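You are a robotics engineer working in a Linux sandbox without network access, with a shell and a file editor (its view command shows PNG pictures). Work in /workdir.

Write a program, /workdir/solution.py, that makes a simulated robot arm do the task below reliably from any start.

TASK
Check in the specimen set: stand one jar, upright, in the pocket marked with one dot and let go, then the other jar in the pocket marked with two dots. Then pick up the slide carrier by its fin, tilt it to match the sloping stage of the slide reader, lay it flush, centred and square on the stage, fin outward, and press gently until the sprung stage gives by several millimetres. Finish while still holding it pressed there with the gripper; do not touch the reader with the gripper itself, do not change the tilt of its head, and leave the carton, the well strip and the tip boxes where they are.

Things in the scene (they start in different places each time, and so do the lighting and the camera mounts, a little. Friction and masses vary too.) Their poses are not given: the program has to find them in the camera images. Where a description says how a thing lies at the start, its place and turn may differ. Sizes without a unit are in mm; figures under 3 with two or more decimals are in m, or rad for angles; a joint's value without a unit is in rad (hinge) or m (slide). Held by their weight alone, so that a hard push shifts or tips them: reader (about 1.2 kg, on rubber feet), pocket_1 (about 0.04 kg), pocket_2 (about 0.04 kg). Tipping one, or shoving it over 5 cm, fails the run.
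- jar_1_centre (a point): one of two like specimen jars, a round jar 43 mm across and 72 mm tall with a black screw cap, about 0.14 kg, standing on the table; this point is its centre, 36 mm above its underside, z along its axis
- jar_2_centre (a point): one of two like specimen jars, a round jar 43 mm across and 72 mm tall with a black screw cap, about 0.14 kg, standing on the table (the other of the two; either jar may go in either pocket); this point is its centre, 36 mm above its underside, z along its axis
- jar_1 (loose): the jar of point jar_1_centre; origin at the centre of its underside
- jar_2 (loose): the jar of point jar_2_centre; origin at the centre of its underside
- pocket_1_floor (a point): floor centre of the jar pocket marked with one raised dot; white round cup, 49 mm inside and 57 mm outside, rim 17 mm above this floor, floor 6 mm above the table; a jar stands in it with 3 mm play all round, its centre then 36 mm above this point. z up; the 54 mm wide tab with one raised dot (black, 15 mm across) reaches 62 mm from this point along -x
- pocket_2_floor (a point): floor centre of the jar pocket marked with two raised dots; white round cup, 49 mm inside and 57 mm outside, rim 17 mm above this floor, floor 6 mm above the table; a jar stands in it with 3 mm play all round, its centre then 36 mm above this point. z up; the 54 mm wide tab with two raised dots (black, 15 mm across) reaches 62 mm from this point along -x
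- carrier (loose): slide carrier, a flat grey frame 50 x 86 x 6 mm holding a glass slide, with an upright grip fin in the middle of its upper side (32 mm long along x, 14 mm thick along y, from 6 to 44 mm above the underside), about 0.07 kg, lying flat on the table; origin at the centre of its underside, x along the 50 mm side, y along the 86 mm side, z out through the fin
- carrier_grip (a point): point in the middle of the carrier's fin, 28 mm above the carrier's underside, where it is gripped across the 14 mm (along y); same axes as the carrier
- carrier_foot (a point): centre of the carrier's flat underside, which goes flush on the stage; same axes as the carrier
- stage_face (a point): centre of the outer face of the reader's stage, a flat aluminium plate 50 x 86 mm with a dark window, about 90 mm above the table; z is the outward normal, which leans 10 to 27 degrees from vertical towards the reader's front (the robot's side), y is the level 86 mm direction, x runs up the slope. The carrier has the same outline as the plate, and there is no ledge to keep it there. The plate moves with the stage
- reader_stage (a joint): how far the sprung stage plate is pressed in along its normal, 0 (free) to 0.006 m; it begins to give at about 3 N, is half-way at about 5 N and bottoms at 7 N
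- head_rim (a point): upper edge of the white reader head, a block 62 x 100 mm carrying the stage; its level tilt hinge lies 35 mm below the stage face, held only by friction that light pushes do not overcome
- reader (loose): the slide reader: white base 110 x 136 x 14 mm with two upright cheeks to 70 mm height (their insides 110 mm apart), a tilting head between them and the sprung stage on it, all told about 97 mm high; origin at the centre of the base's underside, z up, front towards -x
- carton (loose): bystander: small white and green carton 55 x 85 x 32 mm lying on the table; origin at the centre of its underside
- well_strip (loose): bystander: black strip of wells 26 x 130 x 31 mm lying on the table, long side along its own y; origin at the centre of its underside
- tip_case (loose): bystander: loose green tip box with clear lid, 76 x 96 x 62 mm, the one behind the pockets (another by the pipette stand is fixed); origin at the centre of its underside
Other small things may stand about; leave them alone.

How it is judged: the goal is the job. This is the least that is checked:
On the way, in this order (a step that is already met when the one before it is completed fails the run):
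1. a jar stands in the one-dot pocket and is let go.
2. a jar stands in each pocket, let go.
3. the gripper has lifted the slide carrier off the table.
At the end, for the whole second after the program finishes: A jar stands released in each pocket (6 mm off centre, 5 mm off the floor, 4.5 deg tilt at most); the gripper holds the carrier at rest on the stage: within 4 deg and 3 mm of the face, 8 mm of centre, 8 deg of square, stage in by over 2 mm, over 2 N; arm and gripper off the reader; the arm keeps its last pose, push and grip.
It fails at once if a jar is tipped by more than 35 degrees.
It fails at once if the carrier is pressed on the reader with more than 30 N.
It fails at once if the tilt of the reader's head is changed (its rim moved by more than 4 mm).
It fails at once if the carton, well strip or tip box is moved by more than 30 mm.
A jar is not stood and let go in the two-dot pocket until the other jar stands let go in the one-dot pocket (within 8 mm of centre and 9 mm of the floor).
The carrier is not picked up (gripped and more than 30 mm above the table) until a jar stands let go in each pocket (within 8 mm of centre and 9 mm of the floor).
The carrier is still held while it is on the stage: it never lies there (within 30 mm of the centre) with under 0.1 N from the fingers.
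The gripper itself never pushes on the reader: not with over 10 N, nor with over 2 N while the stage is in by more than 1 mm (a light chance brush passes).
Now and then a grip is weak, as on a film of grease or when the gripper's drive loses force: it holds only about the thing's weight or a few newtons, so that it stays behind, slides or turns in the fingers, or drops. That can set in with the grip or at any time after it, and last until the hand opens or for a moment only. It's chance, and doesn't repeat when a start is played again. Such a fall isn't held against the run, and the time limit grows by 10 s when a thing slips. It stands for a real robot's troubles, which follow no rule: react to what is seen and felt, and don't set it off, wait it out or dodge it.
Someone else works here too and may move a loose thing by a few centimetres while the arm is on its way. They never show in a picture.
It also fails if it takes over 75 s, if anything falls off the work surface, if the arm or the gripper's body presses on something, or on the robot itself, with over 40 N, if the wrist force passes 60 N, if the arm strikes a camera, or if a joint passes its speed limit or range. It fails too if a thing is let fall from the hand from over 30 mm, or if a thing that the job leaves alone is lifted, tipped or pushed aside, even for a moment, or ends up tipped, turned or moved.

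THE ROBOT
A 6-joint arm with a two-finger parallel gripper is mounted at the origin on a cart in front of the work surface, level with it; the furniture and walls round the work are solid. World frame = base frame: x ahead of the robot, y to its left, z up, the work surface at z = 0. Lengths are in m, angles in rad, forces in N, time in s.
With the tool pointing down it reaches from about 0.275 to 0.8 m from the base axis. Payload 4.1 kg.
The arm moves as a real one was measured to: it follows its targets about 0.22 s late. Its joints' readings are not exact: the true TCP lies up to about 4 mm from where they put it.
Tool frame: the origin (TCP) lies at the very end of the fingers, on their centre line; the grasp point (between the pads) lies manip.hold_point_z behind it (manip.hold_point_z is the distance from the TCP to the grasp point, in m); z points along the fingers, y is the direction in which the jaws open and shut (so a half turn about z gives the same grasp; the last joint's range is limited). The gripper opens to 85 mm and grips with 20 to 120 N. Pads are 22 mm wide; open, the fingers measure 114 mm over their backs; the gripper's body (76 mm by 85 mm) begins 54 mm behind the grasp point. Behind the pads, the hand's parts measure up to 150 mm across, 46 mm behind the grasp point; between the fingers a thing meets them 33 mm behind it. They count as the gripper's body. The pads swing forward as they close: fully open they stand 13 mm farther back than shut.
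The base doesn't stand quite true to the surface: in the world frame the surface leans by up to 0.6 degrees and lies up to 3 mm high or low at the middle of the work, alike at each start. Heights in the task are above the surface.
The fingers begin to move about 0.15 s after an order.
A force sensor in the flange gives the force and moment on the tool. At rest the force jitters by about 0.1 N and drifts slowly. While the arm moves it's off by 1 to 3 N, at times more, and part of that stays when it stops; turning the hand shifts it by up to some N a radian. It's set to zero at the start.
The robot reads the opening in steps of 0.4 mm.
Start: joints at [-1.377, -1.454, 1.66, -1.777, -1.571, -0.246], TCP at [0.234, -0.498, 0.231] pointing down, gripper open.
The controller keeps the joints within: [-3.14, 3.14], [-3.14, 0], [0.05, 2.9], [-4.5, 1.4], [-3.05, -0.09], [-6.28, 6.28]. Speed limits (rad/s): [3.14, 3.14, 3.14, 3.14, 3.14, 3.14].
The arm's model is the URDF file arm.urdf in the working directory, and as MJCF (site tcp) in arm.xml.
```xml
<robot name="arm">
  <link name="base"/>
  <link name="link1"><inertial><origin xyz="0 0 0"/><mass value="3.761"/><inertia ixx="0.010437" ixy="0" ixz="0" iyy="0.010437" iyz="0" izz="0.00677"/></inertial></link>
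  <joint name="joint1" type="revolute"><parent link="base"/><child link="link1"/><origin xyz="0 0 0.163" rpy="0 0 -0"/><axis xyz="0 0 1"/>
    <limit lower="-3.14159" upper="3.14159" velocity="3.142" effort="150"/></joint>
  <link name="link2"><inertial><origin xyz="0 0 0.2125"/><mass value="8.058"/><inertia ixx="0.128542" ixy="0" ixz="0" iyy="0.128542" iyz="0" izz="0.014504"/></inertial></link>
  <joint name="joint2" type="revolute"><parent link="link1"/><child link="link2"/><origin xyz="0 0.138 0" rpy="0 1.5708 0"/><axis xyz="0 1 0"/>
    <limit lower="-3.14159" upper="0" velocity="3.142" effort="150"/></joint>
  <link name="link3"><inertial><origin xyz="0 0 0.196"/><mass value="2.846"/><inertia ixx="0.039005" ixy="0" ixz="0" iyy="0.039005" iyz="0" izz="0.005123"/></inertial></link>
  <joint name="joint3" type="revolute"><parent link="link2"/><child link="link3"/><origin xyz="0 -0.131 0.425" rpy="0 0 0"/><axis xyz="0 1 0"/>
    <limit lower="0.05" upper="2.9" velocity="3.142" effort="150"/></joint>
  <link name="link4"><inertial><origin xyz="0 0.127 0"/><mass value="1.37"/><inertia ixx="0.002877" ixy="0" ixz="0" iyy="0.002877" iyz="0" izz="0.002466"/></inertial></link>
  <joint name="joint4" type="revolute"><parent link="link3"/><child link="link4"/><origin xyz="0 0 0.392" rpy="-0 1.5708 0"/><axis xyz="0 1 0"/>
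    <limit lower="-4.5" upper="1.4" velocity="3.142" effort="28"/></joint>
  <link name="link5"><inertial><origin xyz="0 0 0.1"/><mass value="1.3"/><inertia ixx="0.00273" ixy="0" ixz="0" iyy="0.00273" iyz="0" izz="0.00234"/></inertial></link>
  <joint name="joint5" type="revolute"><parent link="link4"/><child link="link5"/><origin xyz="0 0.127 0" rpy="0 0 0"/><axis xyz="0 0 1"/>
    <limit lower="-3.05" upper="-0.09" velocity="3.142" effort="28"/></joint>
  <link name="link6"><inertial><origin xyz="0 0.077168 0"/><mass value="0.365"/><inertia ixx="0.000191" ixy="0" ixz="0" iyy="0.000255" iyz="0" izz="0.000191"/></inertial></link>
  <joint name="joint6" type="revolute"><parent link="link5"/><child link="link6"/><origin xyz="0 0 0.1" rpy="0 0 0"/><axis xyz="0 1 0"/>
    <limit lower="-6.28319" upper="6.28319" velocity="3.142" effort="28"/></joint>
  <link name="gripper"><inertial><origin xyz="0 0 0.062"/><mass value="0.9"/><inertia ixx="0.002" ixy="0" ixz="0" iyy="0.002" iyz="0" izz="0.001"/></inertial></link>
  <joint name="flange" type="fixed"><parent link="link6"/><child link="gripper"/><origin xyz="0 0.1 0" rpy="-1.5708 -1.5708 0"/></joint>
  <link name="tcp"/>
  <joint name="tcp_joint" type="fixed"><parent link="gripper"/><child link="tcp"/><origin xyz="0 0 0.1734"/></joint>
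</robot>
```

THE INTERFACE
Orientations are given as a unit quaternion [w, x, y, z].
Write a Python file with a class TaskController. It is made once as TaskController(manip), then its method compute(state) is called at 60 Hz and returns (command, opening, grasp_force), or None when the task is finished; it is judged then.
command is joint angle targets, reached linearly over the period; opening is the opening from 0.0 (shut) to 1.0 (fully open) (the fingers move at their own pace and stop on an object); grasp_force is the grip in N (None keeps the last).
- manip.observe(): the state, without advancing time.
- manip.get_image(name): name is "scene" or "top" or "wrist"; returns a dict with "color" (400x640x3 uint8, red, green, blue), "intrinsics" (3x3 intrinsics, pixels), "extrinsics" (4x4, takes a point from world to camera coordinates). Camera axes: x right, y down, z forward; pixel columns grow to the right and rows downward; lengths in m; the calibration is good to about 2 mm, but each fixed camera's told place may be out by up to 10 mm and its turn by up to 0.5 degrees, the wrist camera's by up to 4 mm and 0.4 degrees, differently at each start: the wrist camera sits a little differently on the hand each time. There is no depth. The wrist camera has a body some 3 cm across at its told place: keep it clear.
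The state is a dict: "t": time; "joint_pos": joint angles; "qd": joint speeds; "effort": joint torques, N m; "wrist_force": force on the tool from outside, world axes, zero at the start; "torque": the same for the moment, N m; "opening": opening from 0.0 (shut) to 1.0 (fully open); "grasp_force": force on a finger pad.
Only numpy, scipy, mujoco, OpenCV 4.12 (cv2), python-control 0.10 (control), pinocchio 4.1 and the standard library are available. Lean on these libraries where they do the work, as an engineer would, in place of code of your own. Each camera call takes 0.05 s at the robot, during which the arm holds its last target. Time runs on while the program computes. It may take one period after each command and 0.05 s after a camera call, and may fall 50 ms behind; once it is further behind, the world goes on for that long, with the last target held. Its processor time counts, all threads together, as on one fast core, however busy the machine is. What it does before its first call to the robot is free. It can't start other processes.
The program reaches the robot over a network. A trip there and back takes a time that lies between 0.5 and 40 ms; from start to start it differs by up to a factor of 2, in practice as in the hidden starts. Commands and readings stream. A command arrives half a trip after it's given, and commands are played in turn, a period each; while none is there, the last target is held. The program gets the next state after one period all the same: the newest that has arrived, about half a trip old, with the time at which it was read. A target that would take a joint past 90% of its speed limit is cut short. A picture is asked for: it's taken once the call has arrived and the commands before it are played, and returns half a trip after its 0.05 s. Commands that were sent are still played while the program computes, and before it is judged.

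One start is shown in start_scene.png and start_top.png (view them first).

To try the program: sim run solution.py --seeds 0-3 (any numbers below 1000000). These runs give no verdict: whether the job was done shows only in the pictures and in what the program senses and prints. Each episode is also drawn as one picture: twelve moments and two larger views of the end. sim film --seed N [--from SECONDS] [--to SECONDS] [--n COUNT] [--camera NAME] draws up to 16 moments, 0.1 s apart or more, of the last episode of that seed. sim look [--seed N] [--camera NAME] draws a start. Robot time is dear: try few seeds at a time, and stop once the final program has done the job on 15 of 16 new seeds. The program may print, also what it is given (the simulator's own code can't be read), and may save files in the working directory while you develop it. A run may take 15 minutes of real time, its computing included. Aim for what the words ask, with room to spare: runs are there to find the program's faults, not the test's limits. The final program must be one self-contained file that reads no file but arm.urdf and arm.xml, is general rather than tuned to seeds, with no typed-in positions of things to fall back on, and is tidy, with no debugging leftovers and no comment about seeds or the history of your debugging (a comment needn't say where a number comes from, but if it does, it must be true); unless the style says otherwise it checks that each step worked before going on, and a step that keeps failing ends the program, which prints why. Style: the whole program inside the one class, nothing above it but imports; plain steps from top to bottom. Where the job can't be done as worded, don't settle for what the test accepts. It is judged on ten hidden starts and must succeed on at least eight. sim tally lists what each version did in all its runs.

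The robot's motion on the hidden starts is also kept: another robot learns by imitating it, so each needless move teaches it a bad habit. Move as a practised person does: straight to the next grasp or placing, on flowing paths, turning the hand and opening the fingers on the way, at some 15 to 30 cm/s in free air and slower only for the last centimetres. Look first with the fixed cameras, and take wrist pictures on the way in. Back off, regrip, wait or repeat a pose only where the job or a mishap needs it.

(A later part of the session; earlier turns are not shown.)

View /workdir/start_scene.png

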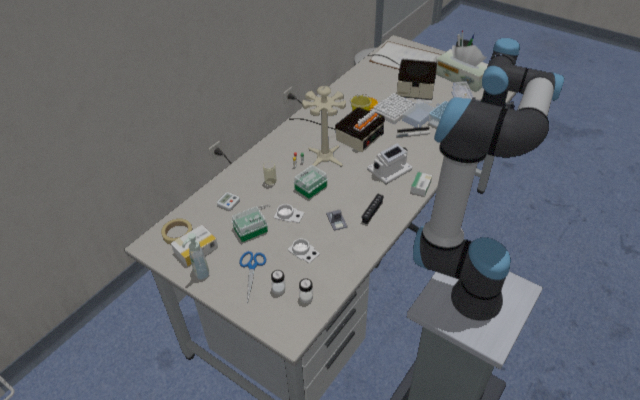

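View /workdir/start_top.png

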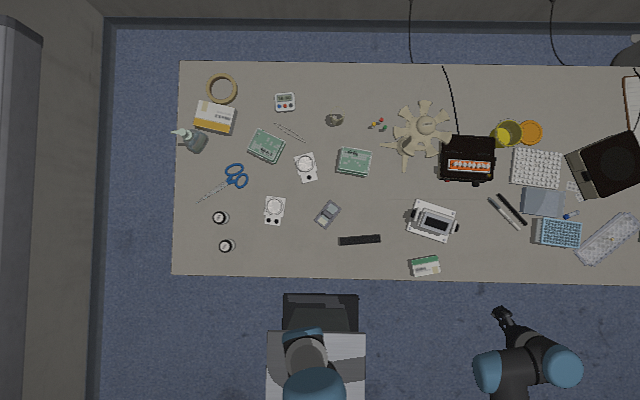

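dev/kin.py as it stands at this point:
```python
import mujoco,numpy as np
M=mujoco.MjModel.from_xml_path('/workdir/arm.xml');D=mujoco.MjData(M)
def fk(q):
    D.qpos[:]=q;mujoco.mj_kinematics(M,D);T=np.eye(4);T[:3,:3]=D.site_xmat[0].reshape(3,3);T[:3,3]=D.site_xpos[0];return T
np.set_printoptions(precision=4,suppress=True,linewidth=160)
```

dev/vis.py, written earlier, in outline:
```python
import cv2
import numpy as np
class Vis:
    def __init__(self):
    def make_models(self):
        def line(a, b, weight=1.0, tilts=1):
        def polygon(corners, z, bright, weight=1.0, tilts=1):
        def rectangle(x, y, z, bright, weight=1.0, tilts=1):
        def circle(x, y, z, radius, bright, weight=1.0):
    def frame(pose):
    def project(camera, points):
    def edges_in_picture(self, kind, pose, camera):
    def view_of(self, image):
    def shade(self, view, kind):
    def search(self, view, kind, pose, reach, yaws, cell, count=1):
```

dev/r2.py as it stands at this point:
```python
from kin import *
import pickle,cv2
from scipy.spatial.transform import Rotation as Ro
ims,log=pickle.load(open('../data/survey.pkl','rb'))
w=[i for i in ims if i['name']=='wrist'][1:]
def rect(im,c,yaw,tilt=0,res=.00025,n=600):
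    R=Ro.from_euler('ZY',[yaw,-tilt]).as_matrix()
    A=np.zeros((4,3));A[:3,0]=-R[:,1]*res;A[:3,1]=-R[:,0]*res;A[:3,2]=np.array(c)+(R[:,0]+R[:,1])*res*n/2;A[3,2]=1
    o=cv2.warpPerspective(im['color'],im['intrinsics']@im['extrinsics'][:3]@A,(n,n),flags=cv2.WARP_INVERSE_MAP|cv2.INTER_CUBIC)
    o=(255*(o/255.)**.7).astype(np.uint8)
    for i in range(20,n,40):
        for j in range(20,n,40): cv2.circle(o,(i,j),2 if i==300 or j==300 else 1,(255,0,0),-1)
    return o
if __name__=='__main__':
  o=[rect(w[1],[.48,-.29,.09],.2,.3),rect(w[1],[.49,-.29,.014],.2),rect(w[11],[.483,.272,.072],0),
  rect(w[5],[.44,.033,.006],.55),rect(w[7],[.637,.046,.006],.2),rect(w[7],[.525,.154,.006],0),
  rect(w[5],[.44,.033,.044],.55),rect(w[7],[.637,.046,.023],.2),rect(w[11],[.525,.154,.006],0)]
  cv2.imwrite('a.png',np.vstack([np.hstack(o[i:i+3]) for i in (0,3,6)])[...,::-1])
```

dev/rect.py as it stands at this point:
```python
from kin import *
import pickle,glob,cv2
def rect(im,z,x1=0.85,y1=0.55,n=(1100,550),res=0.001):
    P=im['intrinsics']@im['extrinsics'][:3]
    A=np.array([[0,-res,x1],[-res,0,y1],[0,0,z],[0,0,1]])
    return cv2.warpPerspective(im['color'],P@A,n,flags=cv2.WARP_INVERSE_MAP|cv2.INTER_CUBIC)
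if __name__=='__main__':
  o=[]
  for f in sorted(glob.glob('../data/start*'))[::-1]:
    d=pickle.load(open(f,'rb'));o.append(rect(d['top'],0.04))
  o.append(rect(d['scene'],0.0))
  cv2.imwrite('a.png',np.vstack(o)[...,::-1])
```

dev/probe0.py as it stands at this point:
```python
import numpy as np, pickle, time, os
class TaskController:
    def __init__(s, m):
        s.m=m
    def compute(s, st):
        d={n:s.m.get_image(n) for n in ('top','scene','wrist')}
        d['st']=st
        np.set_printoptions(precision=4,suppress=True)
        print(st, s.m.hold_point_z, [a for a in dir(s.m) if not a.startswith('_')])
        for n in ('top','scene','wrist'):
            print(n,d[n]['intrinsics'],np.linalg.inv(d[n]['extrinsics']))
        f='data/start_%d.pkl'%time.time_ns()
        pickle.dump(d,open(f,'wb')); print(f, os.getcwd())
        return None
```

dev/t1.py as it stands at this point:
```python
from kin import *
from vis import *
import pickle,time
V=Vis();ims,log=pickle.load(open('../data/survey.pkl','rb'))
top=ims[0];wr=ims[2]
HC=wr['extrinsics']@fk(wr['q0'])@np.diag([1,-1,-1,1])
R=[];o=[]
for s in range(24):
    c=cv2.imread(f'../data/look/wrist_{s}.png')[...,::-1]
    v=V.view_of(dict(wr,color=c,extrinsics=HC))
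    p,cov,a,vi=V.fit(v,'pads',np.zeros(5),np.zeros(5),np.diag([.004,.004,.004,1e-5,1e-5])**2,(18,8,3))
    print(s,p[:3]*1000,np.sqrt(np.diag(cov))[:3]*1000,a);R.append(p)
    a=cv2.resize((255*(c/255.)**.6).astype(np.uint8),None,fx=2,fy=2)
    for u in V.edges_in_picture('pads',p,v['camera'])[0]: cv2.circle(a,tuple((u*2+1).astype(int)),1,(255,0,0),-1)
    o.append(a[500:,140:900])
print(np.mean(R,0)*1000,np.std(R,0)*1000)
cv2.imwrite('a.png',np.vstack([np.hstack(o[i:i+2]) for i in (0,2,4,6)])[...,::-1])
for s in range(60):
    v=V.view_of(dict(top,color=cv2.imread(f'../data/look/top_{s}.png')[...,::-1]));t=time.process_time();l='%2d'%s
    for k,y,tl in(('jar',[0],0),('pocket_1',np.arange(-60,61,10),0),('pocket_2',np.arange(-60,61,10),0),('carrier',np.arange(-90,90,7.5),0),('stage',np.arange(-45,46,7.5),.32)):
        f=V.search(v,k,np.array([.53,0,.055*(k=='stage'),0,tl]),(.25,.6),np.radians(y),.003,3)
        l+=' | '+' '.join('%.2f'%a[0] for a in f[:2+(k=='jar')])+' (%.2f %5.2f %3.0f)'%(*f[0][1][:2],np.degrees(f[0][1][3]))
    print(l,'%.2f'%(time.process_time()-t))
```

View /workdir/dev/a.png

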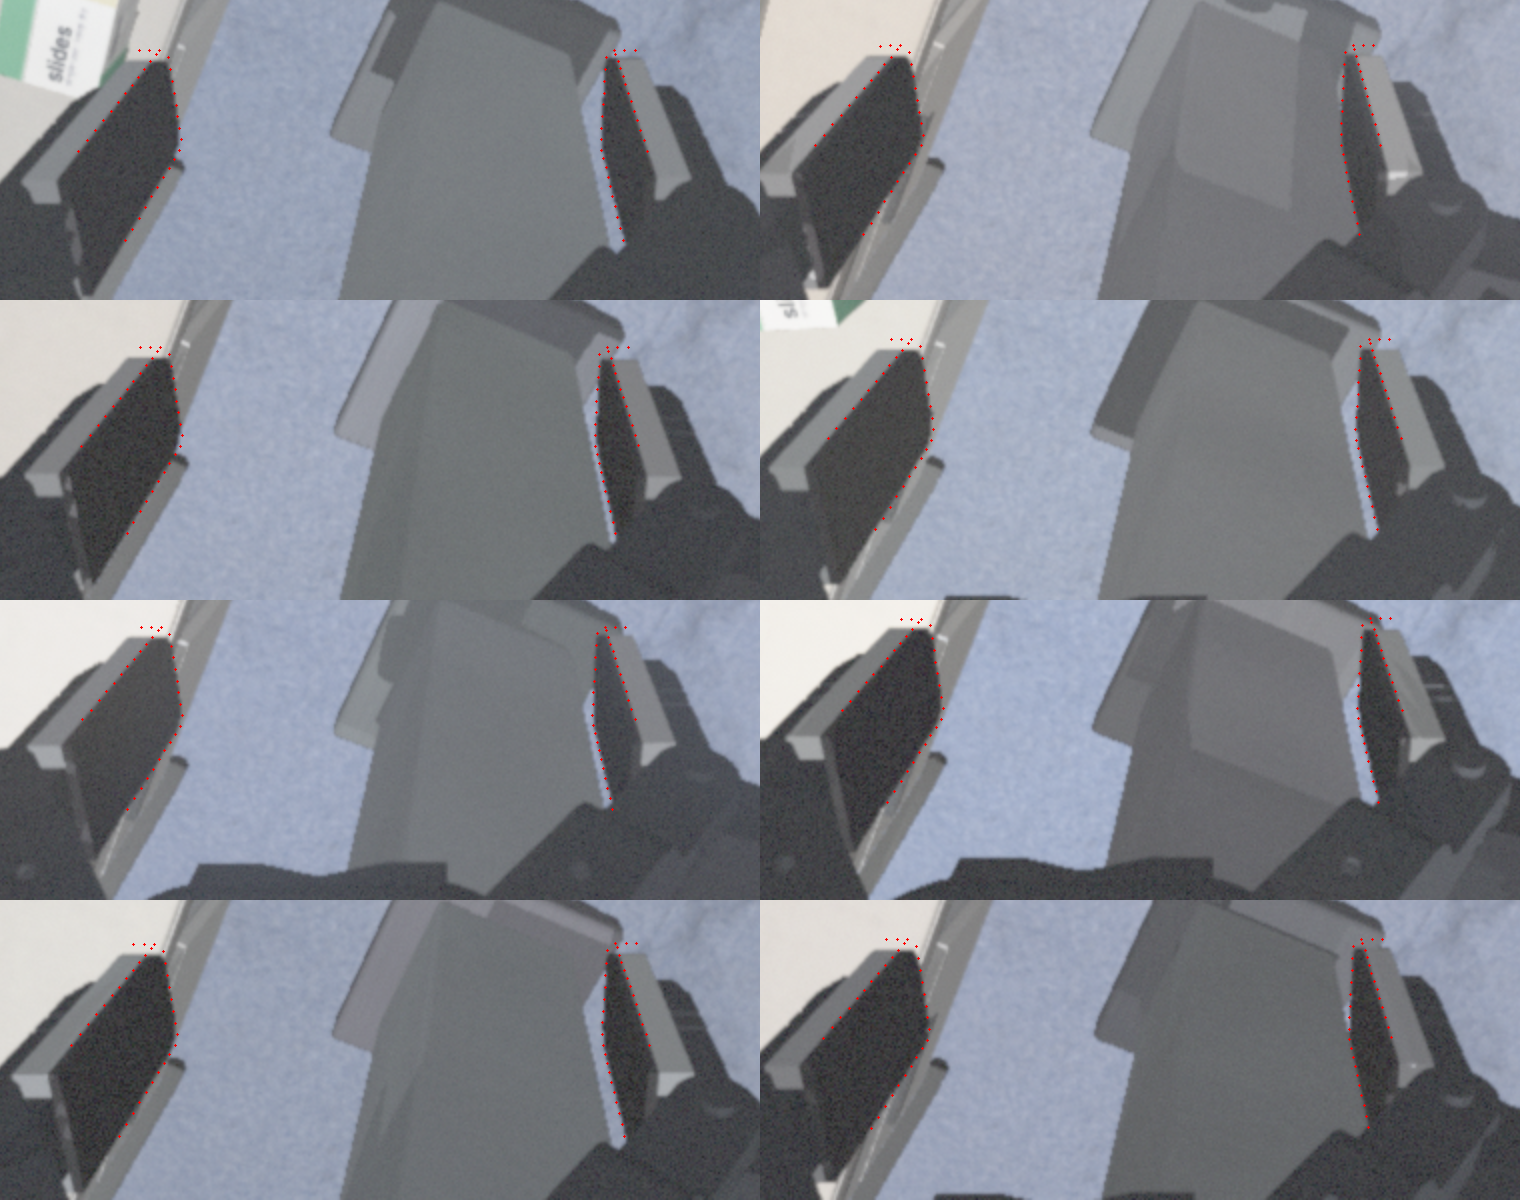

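```bash
cd /workdir/dev; cat > t2.py <<'E'
from kin import *
from vis import *
from r2 import rect,ims
V=Vis();top=ims[0];o=[]
for s in range(60):
    im=dict(top,color=cv2.imread(f'../data/look/top_{s}.png')[...,::-1]);v=V.view_of(im)
    f=V.search(v,'carrier',np.array([.5,0.05,0,0,0]),(.12,.17),np.radians(np.arange(-90,90,7.5)),.003,1)[0]
    a=rect(im,f[1][:3]+[0,0,.006],f[1][3],0,.0008,180);cv2.putText(a,'%d %.2f'%(s,f[0]),(3,14),0,.5,(255,255,0));o.append(a)
cv2.imwrite('a.png',np.vstack([np.hstack(o[i:i+10]) for i in range(0,60,10)])[...,::-1])
E
python t2.py
cat > t3.py <<'E'
from kin import *
from vis import *
from r2 import ims
from scipy.optimize import least_squares
from scipy.ndimage import map_coordinates
V=Vis();wr=ims[2];HC=wr['extrinsics']@fk(wr['q0'])@np.diag([1,-1,-1,1])
def model(g):
    y0,y1,xf,xb,t0,t1,zt=g;R=[]
    for a,b,n in [((xf,y0,zt),(xf,y0+4,zt),4),((xb,y0,zt),(xf,y0,zt),8),((xb,y1,40),(xb,y0,zt),10),((xf,t0,zt),(xf,t1,45),12)]:
        for A,B in((np.array(b),np.array(a)),(np.multiply(a,(1,-1,1)),np.multiply(b,(1,-1,1)))):
            L=np.linalg.norm(B-A);T=(B-A)/L
            R+=[[*(A+s*T)/1000,*T,1,1] for s in np.linspace(1.5,L-1.5,n)]
    return np.array(R)
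g=np.array([42.5,42.5,10,-11,44,44,15.]);vs=[V.view_of(dict(wr,color=cv2.imread(f'../data/look/wrist_{s}.png')[...,::-1],extrinsics=HC)) for s in range(24)]
for it in range(4):
    V.models['pads']=model(g);ob=[];P=[];ag=[]
    for v in vs:
        r=max((V.fit(v,'pads',np.array([x,y,0,0,0]),np.zeros(5),np.diag([.004,.004,.004,1e-5,1e-5])**2,(8,4,2.5)) for x in(-.002,.002) for y in(-.002,.002)),key=lambda r:r[2])
        u,n=V.edges_in_picture('pads',r[0],v['camera']);of=np.arange(-5,5.01,.1);pr=u[:,None]+of[:,None]*n[:,None]
        I=map_coordinates(V.shade(v,'pads'),[pr[...,1],pr[...,0]],order=3);k=(I[:,10:]-I[:,:-10]).argmax(1)+5
        ob.append((u+of[k,None]*n,n));P.append(r[0][:3]*1000);ag.append(r[2])
    def res(x):
        m=model(x[:7]);p=x[7:].reshape(-1,3)
        return np.concatenate([((V.project(v['camera'],m[:,:3]+q/1000)-u)*n).sum(1) for v,(u,n),q in zip(vs,ob,p)]+[np.tile(p.mean(0),100)])
    r=least_squares(res,np.r_[g,np.ravel(P)],loss='soft_l1',f_scale=.5);g=r.x[:7];print(g,np.median(abs(r.fun)),np.min(ag))
p=r.x[7:].reshape(-1,3);print(p.T,np.linalg.norm(p,axis=1),p.std(0))
E
python t3.py
```

View /workdir/dev/a.png

```text
[ 42.5023  42.7398   9.0731 -11.6011  44.6675  44.7695  15.9664] 0.39489129795131417 0.75
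[ 42.4466  42.7847   9.0775 -11.6661  44.7505  44.7361  16.2524] 0.4056508595570025 0.7647058823529411
[ 42.4435  42.7839   9.0972 -11.6645  44.7386  44.7301  16.2867] 0.4012807563631039 0.7794117647058824
[ 42.4418  42.7889   9.1017 -11.6695  44.7378  44.7262  16.2999] 0.39624078376635596 0.7941176470588235
[[-1.6334 -1.1843 -2.3443  0.7884  0.9366  3.3495  0.4779  0.2734 -0.2804  0.5699 -2.0519 -2.7036  2.0539  0.5082 -1.1814  1.3199 -1.4042  3.1249 -1.4347
  -0.3212  0.7165  1.7111 -1.1847 -0.1061]
 [-1.52    2.4737 -0.5873 -0.3311 -0.3163 -1.0757 -1.4302  0.8938  1.3597 -1.7463  2.288  -1.182   0.153  -2.1078 -1.1275  3.464   0.5559  0.5888 -0.6733
   1.9778 -0.3697 -0.2408 -0.6914 -0.4801]
 [ 0.2122 -0.4549 -1.0853  0.934  -3.9087 -2.6171  2.0329 -0.1862  0.1546  0.2215 -2.7014 -2.1352  1.7983  0.7994 -0.0141  1.7276  1.379   1.4406  2.0823
  -0.7294  0.8186 -0.1666 -2.2383  2.6102]] [2.2413 2.7801 2.6493 1.2663 4.0318 4.3847 2.5311 0.9531 1.3969 1.8502 4.0918 3.6422 2.7342 2.3109 1.6332 4.0897 2.0451 3.491  2.6167 2.1324 1.149  1.736
 2.6252 2.6561] [1.5927 1.4168 1.6925]
```

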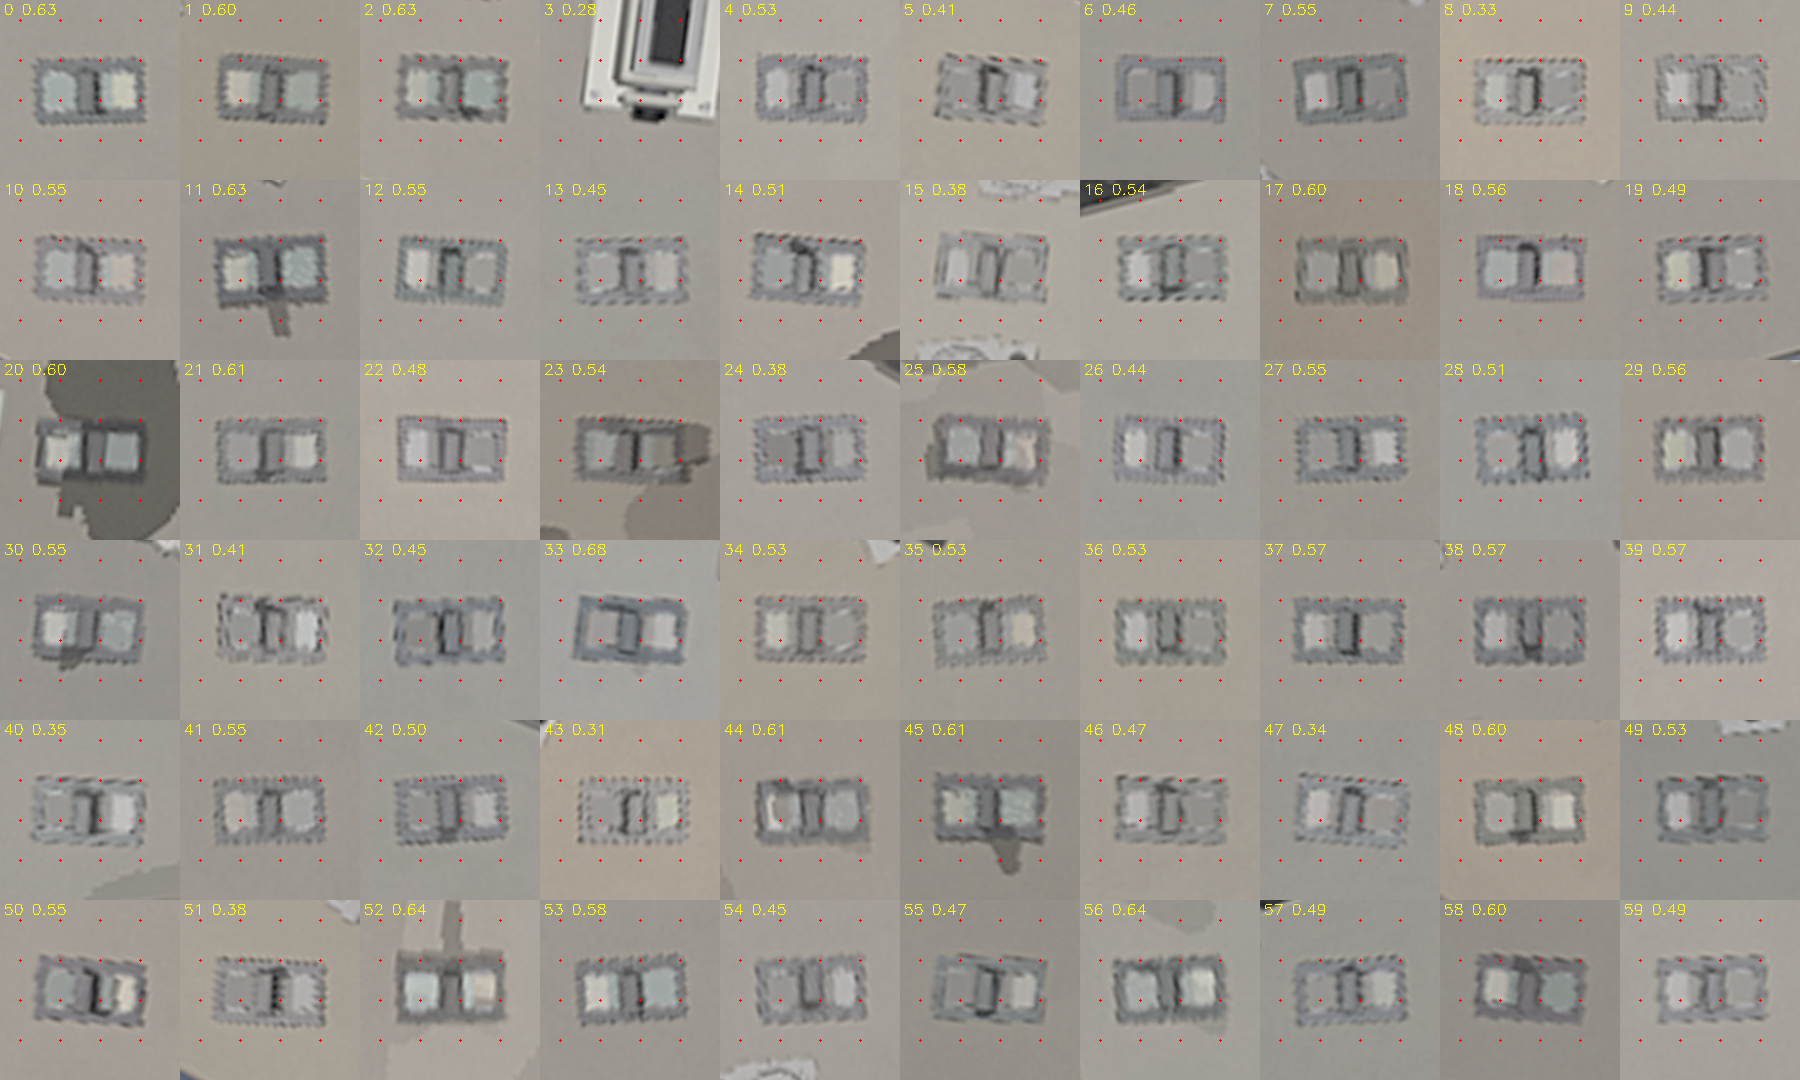

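```bash
cd /workdir; sed -i '/print(st/d;/print(n,d/d;/^        for n in/d' dev/probe0.py; mv data/start_1799215007087093305.pkl data/s_0.pkl; mv data/start_*.pkl data/s_1.pkl
for s in 3 8 15 19 20 24 31 32 40 43 47 52; do sim run dev/probe0.py --seeds $s >/dev/null; mv data/start_*.pkl data/s_$s.pkl; done; cd dev
cat > t4.py <<'E'
from kin import *
from vis import *
import pickle,time,glob
V=Vis()
for fn in sorted(glob.glob('../data/s_*')):
    d=pickle.load(open(fn,'rb'));v=V.view_of(d['top']);w=V.view_of(d['scene']);t=time.process_time();print(fn)
    for k,y,tl in(('jar',[0],0),('pocket_1',np.arange(-60,61,10),0),('pocket_2',np.arange(-60,61,10),0),('carrier',np.arange(-90,90,7.5),0),('stage',np.arange(-45,46,7.5),.32)):
        f=V.search(v,k,np.array([.53,0,.055*(k=='stage'),0,tl]),(.25,.6),np.radians(y),.003,30)
        f=[a for a in f if np.hypot(*a[1][:2])<.8][:12]
        r=[]
        for i,(s,p) in enumerate(f):
            s2,p2=V.search(w,k,p,(.025,.025),[p[3]],.003)[0];r.append((np.sqrt(s*max(s2,0)),s,s2,i,*p[:2],*(p2-p)[:2]*1000))
        r.sort(reverse=True)
        print('   %-8s'%k,' | '.join('%.2f (%.2f %.2f #%d) %.2f %5.2f d %3.0f %3.0f'%a for a in r[:3]))
print(time.process_time()-t)
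E
python t4.py
```

```text
../data/s_0.pkl
   jar      0.68 (0.82 0.57 #0) 0.51  0.36 d -18  -3 | 0.63 (0.69 0.58 #1) 0.49  0.28 d -21  -3 | 0.42 (0.30 0.58 #10) 0.49  0.26 d -21  18
   pocket_1 0.57 (0.73 0.44 #0) 0.64  0.05 d -18   0 | 0.42 (0.51 0.34 #1) 0.52  0.17 d -18   0 | 0.39 (0.42 0.36 #3) 0.63  0.07 d -21   0
   pocket_2 0.59 (0.72 0.47 #0) 0.52  0.16 d -18  -3 | 0.36 (0.31 0.42 #4) 0.52  0.19 d -18 -24 | 0.32 (0.34 0.29 #2) 0.52  0.14 d -18   0
   carrier  0.47 (0.61 0.37 #0) 0.44  0.04 d -21   3 | 0.36 (0.38 0.35 #4) 0.66  0.27 d -24   3 | 0.35 (0.36 0.33 #6) 0.70 -0.11 d -24   6
   stage    0.84 (0.88 0.80 #0) 0.49 -0.29 d -21   3 | 0.69 (0.60 0.80 #7) 0.49 -0.26 d -15 -21 | 0.68 (0.62 0.75 #6) 0.50 -0.30 d -24  21
../data/s_1.pkl
   jar      0.70 (0.78 0.63 #0) 0.36  0.37 d  12  -6 | 0.66 (0.76 0.58 #1) 0.49  0.28 d  12  -3 | 0.32 (0.35 0.30 #8) 0.51 -0.60 d  -6  21
   pocket_1 0.52 (0.68 0.40 #0) 0.50 -0.04 d  12   0 | 0.42 (0.46 0.39 #2) 0.49 -0.02 d  12  -3 | 0.39 (0.42 0.37 #3) 0.49 -0.06 d  15  -6
   pocket_2 0.50 (0.67 0.38 #0) 0.58  0.18 d  12  -6 | 0.35 (0.35 0.35 #3) 0.58  0.20 d  12  -9 | 0.34 (0.36 0.33 #1) 0.49 -0.07 d  15  -6
   carrier  0.56 (0.60 0.52 #0) 0.43  0.13 d   9  -3 | 0.42 (0.43 0.41 #4) 0.71  0.23 d  18 -18 | 0.37 (0.41 0.34 #7) 0.29 -0.07 d   9 -12
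   stage    0.85 (0.87 0.83 #0) 0.46 -0.31 d  15  -3 | 0.75 (0.78 0.72 #1) 0.47 -0.10 d -21   0 | 0.72 (0.64 0.83 #7) 0.46 -0.33 d  12  15
../data/s_15.pkl
   jar      0.68 (0.78 0.60 #0) 0.41  0.34 d  -6  -6 | 0.64 (0.71 0.58 #1) 0.46  0.28 d -12   0 | 0.27 (0.32 0.24 #7) 0.54  0.09 d -24  15
   pocket_1 0.39 (0.54 0.28 #0) 0.55  0.00 d  -9  -3 | 0.38 (0.38 0.37 #3) 0.55  0.02 d  -9  -3 | 0.36 (0.33 0.39 #9) 0.53 -0.59 d -18   9
   pocket_2 0.44 (0.61 0.31 #0) 0.58  0.19 d  -6  -6 | 0.29 (0.31 0.28 #1) 0.76  0.12 d -24   6 | 0.29 (0.30 0.28 #2) 0.59  0.16 d -12  15
   carrier  0.44 (0.38 0.51 #0) 0.57  0.09 d -12   0 | 0.39 (0.37 0.40 #2) 0.69 -0.11 d -15   3 | 0.37 (0.37 0.38 #4) 0.65  0.28 d  -9  -6
   stage    0.83 (0.86 0.80 #0) 0.56 -0.35 d -15   6 | 0.70 (0.61 0.80 #4) 0.56 -0.37 d -12  24 | 0.63 (0.55 0.71 #7) 0.57 -0.32 d -18 -21
../data/s_19.pkl
   jar      0.66 (0.70 0.62 #1) 0.38  0.44 d -12  -3 | 0.66 (0.75 0.57 #0) 0.55  0.30 d -15   0 | 0.47 (0.35 0.63 #6) 0.35  0.45 d  21 -12
   pocket_1 0.53 (0.71 0.39 #0) 0.54  0.18 d -15  -6 | 0.42 (0.43 0.42 #2) 0.54  0.20 d  -9  -9 | 0.38 (0.54 0.27 #1) 0.53  0.07 d -12  -3
   pocket_2 0.55 (0.73 0.41 #0) 0.53  0.07 d -12  -6 | 0.37 (0.32 0.42 #3) 0.53  0.05 d -12  18 | 0.31 (0.30 0.33 #7) 0.52  0.10 d  -9 -24
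   carrier  0.50 (0.47 0.53 #1) 0.42 -0.10 d -15  -3 | 0.45 (0.51 0.39 #0) 0.39 -0.48 d -15 -21 | 0.38 (0.38 0.39 #2) 0.70 -0.10 d -12   3
   stage    0.86 (0.89 0.82 #0) 0.46 -0.31 d -12  -6 | 0.68 (0.57 0.82 #9) 0.45 -0.33 d  -6  12 | 0.67 (0.56 0.80 #10) 0.47 -0.29 d -21 -24
../data/s_20.pkl
   jar      0.68 (0.78 0.59 #0) 0.40  0.27 d   9  -6 | 0.62 (0.71 0.54 #1) 0.54  0.14 d   9  -9 | 0.34 (0.39 0.30 #4) 0.63  0.24 d   6  24
   pocket_1 0.58 (0.77 0.45 #0) 0.52 -0.08 d   9  -6 | 0.43 (0.60 0.30 #1) 0.58  0.04 d   9  21 | 0.39 (0.45 0.34 #2) 0.51 -0.05 d   6  -9
   pocket_2 0.51 (0.72 0.36 #0) 0.58  0.05 d   9  -6 | 0.37 (0.36 0.38 #2) 0.58  0.03 d   9  15 | 0.29 (0.29 0.30 #9) 0.58  0.07 d   9  -9
   carrier  0.57 (0.61 0.54 #0) 0.44  0.06 d   6  -3 | 0.42 (0.33 0.54 #9) 0.46  0.07 d -12  -6 | 0.37 (0.37 0.38 #4) 0.65  0.27 d   6  -6
   stage    0.82 (0.84 0.79 #0) 0.46 -0.33 d   6  -9 | 0.69 (0.60 0.79 #5) 0.46 -0.35 d   9   9 | 0.63 (0.58 0.69 #7) 0.46 -0.31 d   3 -24
../data/s_24.pkl
   jar      0.66 (0.72 0.61 #1) 0.46  0.35 d  12  -6 | 0.63 (0.74 0.54 #0) 0.48  0.18 d   9  -9 | 0.33 (0.38 0.28 #3) 0.55 -0.56 d  -6   9
   pocket_1 0.38 (0.39 0.37 #1) 0.59  0.23 d  12 -12 | 0.37 (0.45 0.30 #0) 0.60  0.21 d  12 -12 | 0.36 (0.37 0.34 #2) 0.52  0.09 d   3  18
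   pocket_2 0.39 (0.44 0.34 #0) 0.52  0.10 d  12  -9 | 0.27 (0.27 0.28 #7) 0.53  0.07 d  12 -15 | 0.27 (0.29 0.25 #1) 0.75  0.18 d  -6  -3
   carrier  0.38 (0.39 0.37 #9) 0.68 -0.10 d  12  -6 | 0.38 (0.38 0.38 #10) 0.64  0.29 d   9  -6 | 0.38 (0.46 0.31 #0) 0.29  0.03 d   9   6
   stage    0.83 (0.84 0.81 #0) 0.48 -0.34 d  15 -12 | 0.70 (0.65 0.75 #4) 0.60 -0.11 d -24  18 | 0.69 (0.72 0.66 #2) 0.60 -0.08 d -24  -9
../data/s_3.pkl
   jar      0.68 (0.80 0.59 #0) 0.39  0.31 d   6   9 | 0.65 (0.71 0.60 #1) 0.50  0.30 d   9   6 | 0.46 (0.35 0.60 #6) 0.50  0.29 d   6  24
   pocket_1 0.53 (0.72 0.38 #0) 0.49  0.22 d   9   3 | 0.42 (0.43 0.41 #3) 0.48  0.24 d  12   3 | 0.38 (0.41 0.35 #4) 0.49  0.18 d   9   3
   pocket_2 0.54 (0.76 0.38 #0) 0.60 -0.01 d   9   6 | 0.34 (0.32 0.37 #4) 0.62 -0.01 d -15   3 | 0.32 (0.30 0.33 #10) 0.78  0.15 d -15   3
   carrier  0.43 (0.46 0.41 #1) 0.48 -0.18 d -21 -12 | 0.40 (0.47 0.35 #0) 0.48 -0.21 d -24  18 | 0.38 (0.38 0.38 #5) 0.65  0.26 d   6   9
   stage    0.86 (0.89 0.82 #0) 0.49 -0.19 d  12   3 | 0.77 (0.77 0.76 #2) 0.61 -0.18 d -24   6 | 0.74 (0.66 0.82 #5) 0.49 -0.20 d   9  21
../data/s_31.pkl
   jar      0.66 (0.73 0.60 #0) 0.52  0.42 d  -6  -6 | 0.63 (0.71 0.56 #1) 0.45  0.23 d  -6  -6 | 0.30 (0.35 0.26 #6) 0.46 -0.29 d  12  21
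   pocket_1 0.47 (0.65 0.34 #0) 0.52  0.13 d  -3  -9 | 0.40 (0.42 0.38 #2) 0.51  0.15 d  -6  -9 | 0.36 (0.46 0.28 #1) 0.66  0.06 d -12  18
   pocket_2 0.48 (0.71 0.33 #0) 0.66  0.06 d  -6  -6 | 0.31 (0.29 0.33 #10) 0.67  0.04 d -12  15 | 0.29 (0.31 0.27 #3) 0.66  0.02 d  -3  -9
   carrier  0.44 (0.40 0.48 #2) 0.48 -0.06 d  -6  -3 | 0.38 (0.39 0.37 #3) 0.67  0.28 d  -9  -3 | 0.33 (0.37 0.31 #5) 0.70 -0.11 d  -9   0
   stage    0.82 (0.89 0.76 #0) 0.50 -0.25 d  -3  -9 | 0.71 (0.64 0.78 #5) 0.49 -0.27 d   0   9 | 0.59 (0.71 0.49 #3) 0.68 -0.41 d   0 -24
../data/s_32.pkl
   jar      0.66 (0.74 0.59 #1) 0.39  0.34 d  -6 -24 | 0.65 (0.74 0.58 #0) 0.38  0.26 d  -6 -24 | 0.33 (0.32 0.34 #6) 0.52 -0.59 d -21 -12
   pocket_1 0.35 (0.42 0.29 #0) 0.51  0.31 d  -3 -24 | 0.33 (0.33 0.33 #5) 0.53 -0.58 d  -3 -24 | 0.33 (0.36 0.30 #4) 0.54  0.23 d  -3 -24
   pocket_2 0.33 (0.51 0.21 #0) 0.56  0.17 d  -6 -24 | 0.24 (0.26 0.23 #7) 0.55  0.22 d -24 -18 | 0.24 (0.26 0.21 #5) 0.55  0.13 d  -3 -24
   carrier  0.49 (0.46 0.51 #0) 0.43  0.02 d  -6 -24 | 0.42 (0.36 0.49 #9) 0.40  0.02 d  24 -18 | 0.40 (0.40 0.39 #4) 0.66  0.29 d  -9 -24
   stage    0.84 (0.90 0.78 #0) 0.57 -0.25 d  -6 -24 | 0.69 (0.64 0.75 #6) 0.57 -0.27 d   0 -12 | 0.66 (0.69 0.63 #3) 0.67 -0.42 d  -3  15
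../data/s_40.pkl
   jar      0.68 (0.80 0.59 #0) 0.40  0.30 d  18  24 | 0.66 (0.78 0.56 #1) 0.47  0.24 d  18  24 | 0.31 (0.34 0.29 #6) 0.53 -0.60 d -24  24
   pocket_1 0.57 (0.69 0.47 #0) 0.50 -0.01 d  18  24 | 0.41 (0.41 0.41 #4) 0.49  0.01 d  21  18 | 0.40 (0.43 0.38 #2) 0.50 -0.03 d  18  21
   pocket_2 0.57 (0.68 0.49 #0) 0.58  0.16 d  21  24 | 0.34 (0.29 0.41 #5) 0.58  0.17 d  24  -3 | 0.31 (0.30 0.32 #3) 0.58  0.14 d  18  24
   carrier  0.40 (0.36 0.44 #2) 0.39  0.13 d  15  24 | 0.36 (0.34 0.39 #4) 0.64  0.26 d  18  24 | 0.36 (0.34 0.38 #3) 0.68 -0.12 d  18  24
   stage    0.84 (0.86 0.82 #0) 0.45 -0.25 d  21  21 | 0.72 (0.73 0.71 #2) 0.47 -0.08 d -15  15 | 0.68 (0.57 0.82 #8) 0.46 -0.23 d  12   0
../data/s_43.pkl
   jar      0.67 (0.77 0.58 #1) 0.36  0.36 d   9   6 | 0.66 (0.83 0.53 #0) 0.53  0.25 d   6   6 | 0.27 (0.35 0.20 #4) 0.44 -0.20 d  12   0
   pocket_1 0.49 (0.71 0.34 #0) 0.64  0.17 d   6   3 | 0.38 (0.40 0.35 #4) 0.63  0.19 d   6   6 | 0.35 (0.43 0.28 #2) 0.59  0.03 d   6   6
   pocket_2 0.50 (0.74 0.34 #0) 0.58  0.01 d   6   6 | 0.29 (0.32 0.26 #3) 0.62  0.20 d   6   6 | 0.27 (0.30 0.23 #6) 0.58 -0.01 d   9  24
   carrier  0.36 (0.37 0.35 #3) 0.65  0.28 d   6   6 | 0.35 (0.36 0.34 #4) 0.41 -0.27 d   6  15 | 0.34 (0.35 0.34 #7) 0.43 -0.28 d -12  21
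   stage    0.83 (0.89 0.78 #0) 0.45 -0.28 d   3  12 | 0.68 (0.60 0.77 #6) 0.46 -0.25 d  -6 -12 | 0.63 (0.68 0.57 #3) 0.67 -0.41 d  -3 -15
../data/s_47.pkl
   jar      0.68 (0.81 0.57 #0) 0.43  0.23 d   6 -15 | 0.67 (0.74 0.61 #1) 0.39  0.37 d   3 -15 | 0.34 (0.39 0.29 #3) 0.67  0.28 d -24  24
   pocket_1 0.55 (0.67 0.45 #0) 0.62  0.06 d   9 -15 | 0.40 (0.42 0.37 #2) 0.53  0.13 d   3  12 | 0.39 (0.45 0.33 #1) 0.52  0.14 d   6 -12
   pocket_2 0.53 (0.65 0.43 #0) 0.52  0.14 d   9 -15 | 0.31 (0.33 0.29 #3) 0.53  0.12 d   6 -15 | 0.29 (0.29 0.29 #10) 0.52  0.10 d   9   6
   carrier  0.42 (0.35 0.50 #8) 0.44  0.02 d   3 -12 | 0.39 (0.40 0.38 #1) 0.66  0.28 d   3 -12 | 0.37 (0.40 0.33 #2) 0.70 -0.10 d   6  -9
   stage    0.86 (0.89 0.83 #0) 0.50 -0.20 d   9 -15 | 0.71 (0.61 0.83 #6) 0.50 -0.21 d   6   3 | 0.64 (0.68 0.59 #3) 0.67 -0.43 d  12 -12
../data/s_52.pkl
   jar      0.70 (0.82 0.60 #0) 0.39  0.32 d  -3   9 | 0.67 (0.74 0.60 #1) 0.50  0.34 d  -3   9 | 0.30 (0.50 0.18 #2) 0.44  0.08 d   9   6
   pocket_1 0.61 (0.69 0.54 #0) 0.64  0.10 d  -3   6 | 0.50 (0.55 0.46 #1) 0.55 -0.05 d   0   9 | 0.44 (0.46 0.42 #2) 0.64  0.13 d  -3   6
   pocket_2 0.63 (0.72 0.55 #0) 0.55 -0.06 d   0   9 | 0.36 (0.41 0.33 #1) 0.64  0.10 d   0   6 | 0.35 (0.38 0.33 #2) 0.55 -0.04 d  -3   6
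   carrier  0.58 (0.62 0.54 #0) 0.46  0.09 d  -3   9 | 0.42 (0.32 0.54 #9) 0.47  0.09 d -21   6 | 0.38 (0.39 0.38 #2) 0.66  0.26 d  -3   9
   stage    0.85 (0.89 0.82 #0) 0.52 -0.33 d  -3   6 | 0.72 (0.64 0.82 #6) 0.51 -0.35 d   3  21 | 0.68 (0.59 0.78 #8) 0.53 -0.31 d -15 -18
../data/s_8.pkl
   jar      0.65 (0.79 0.53 #0) 0.54  0.20 d  18  -6 | 0.64 (0.74 0.56 #1) 0.49  0.26 d  18  -9 | 0.32 (0.39 0.26 #4) 0.49 -0.36 d -18 -24
   pocket_1 0.46 (0.62 0.34 #0) 0.63  0.07 d  15  -9 | 0.36 (0.39 0.34 #3) 0.62  0.10 d  21 -12 | 0.34 (0.42 0.28 #2) 0.63  0.06 d  18  -9
   pocket_2 0.40 (0.55 0.28 #0) 0.52 -0.09 d  21 -12 | 0.28 (0.31 0.25 #2) 0.61  0.04 d  21  -9 | 0.28 (0.27 0.28 #10) 0.52 -0.12 d  24  12
   carrier  0.39 (0.43 0.36 #1) 0.49 -0.39 d -24 -18 | 0.38 (0.38 0.38 #3) 0.65  0.27 d  18  -9 | 0.38 (0.45 0.32 #0) 0.48 -0.43 d  -9  15
   stage    0.82 (0.88 0.76 #0) 0.48 -0.39 d  21 -15 | 0.70 (0.75 0.66 #2) 0.61 -0.04 d -21 -12 | 0.66 (0.57 0.77 #7) 0.48 -0.41 d  24   3
0.3837100599999994
```

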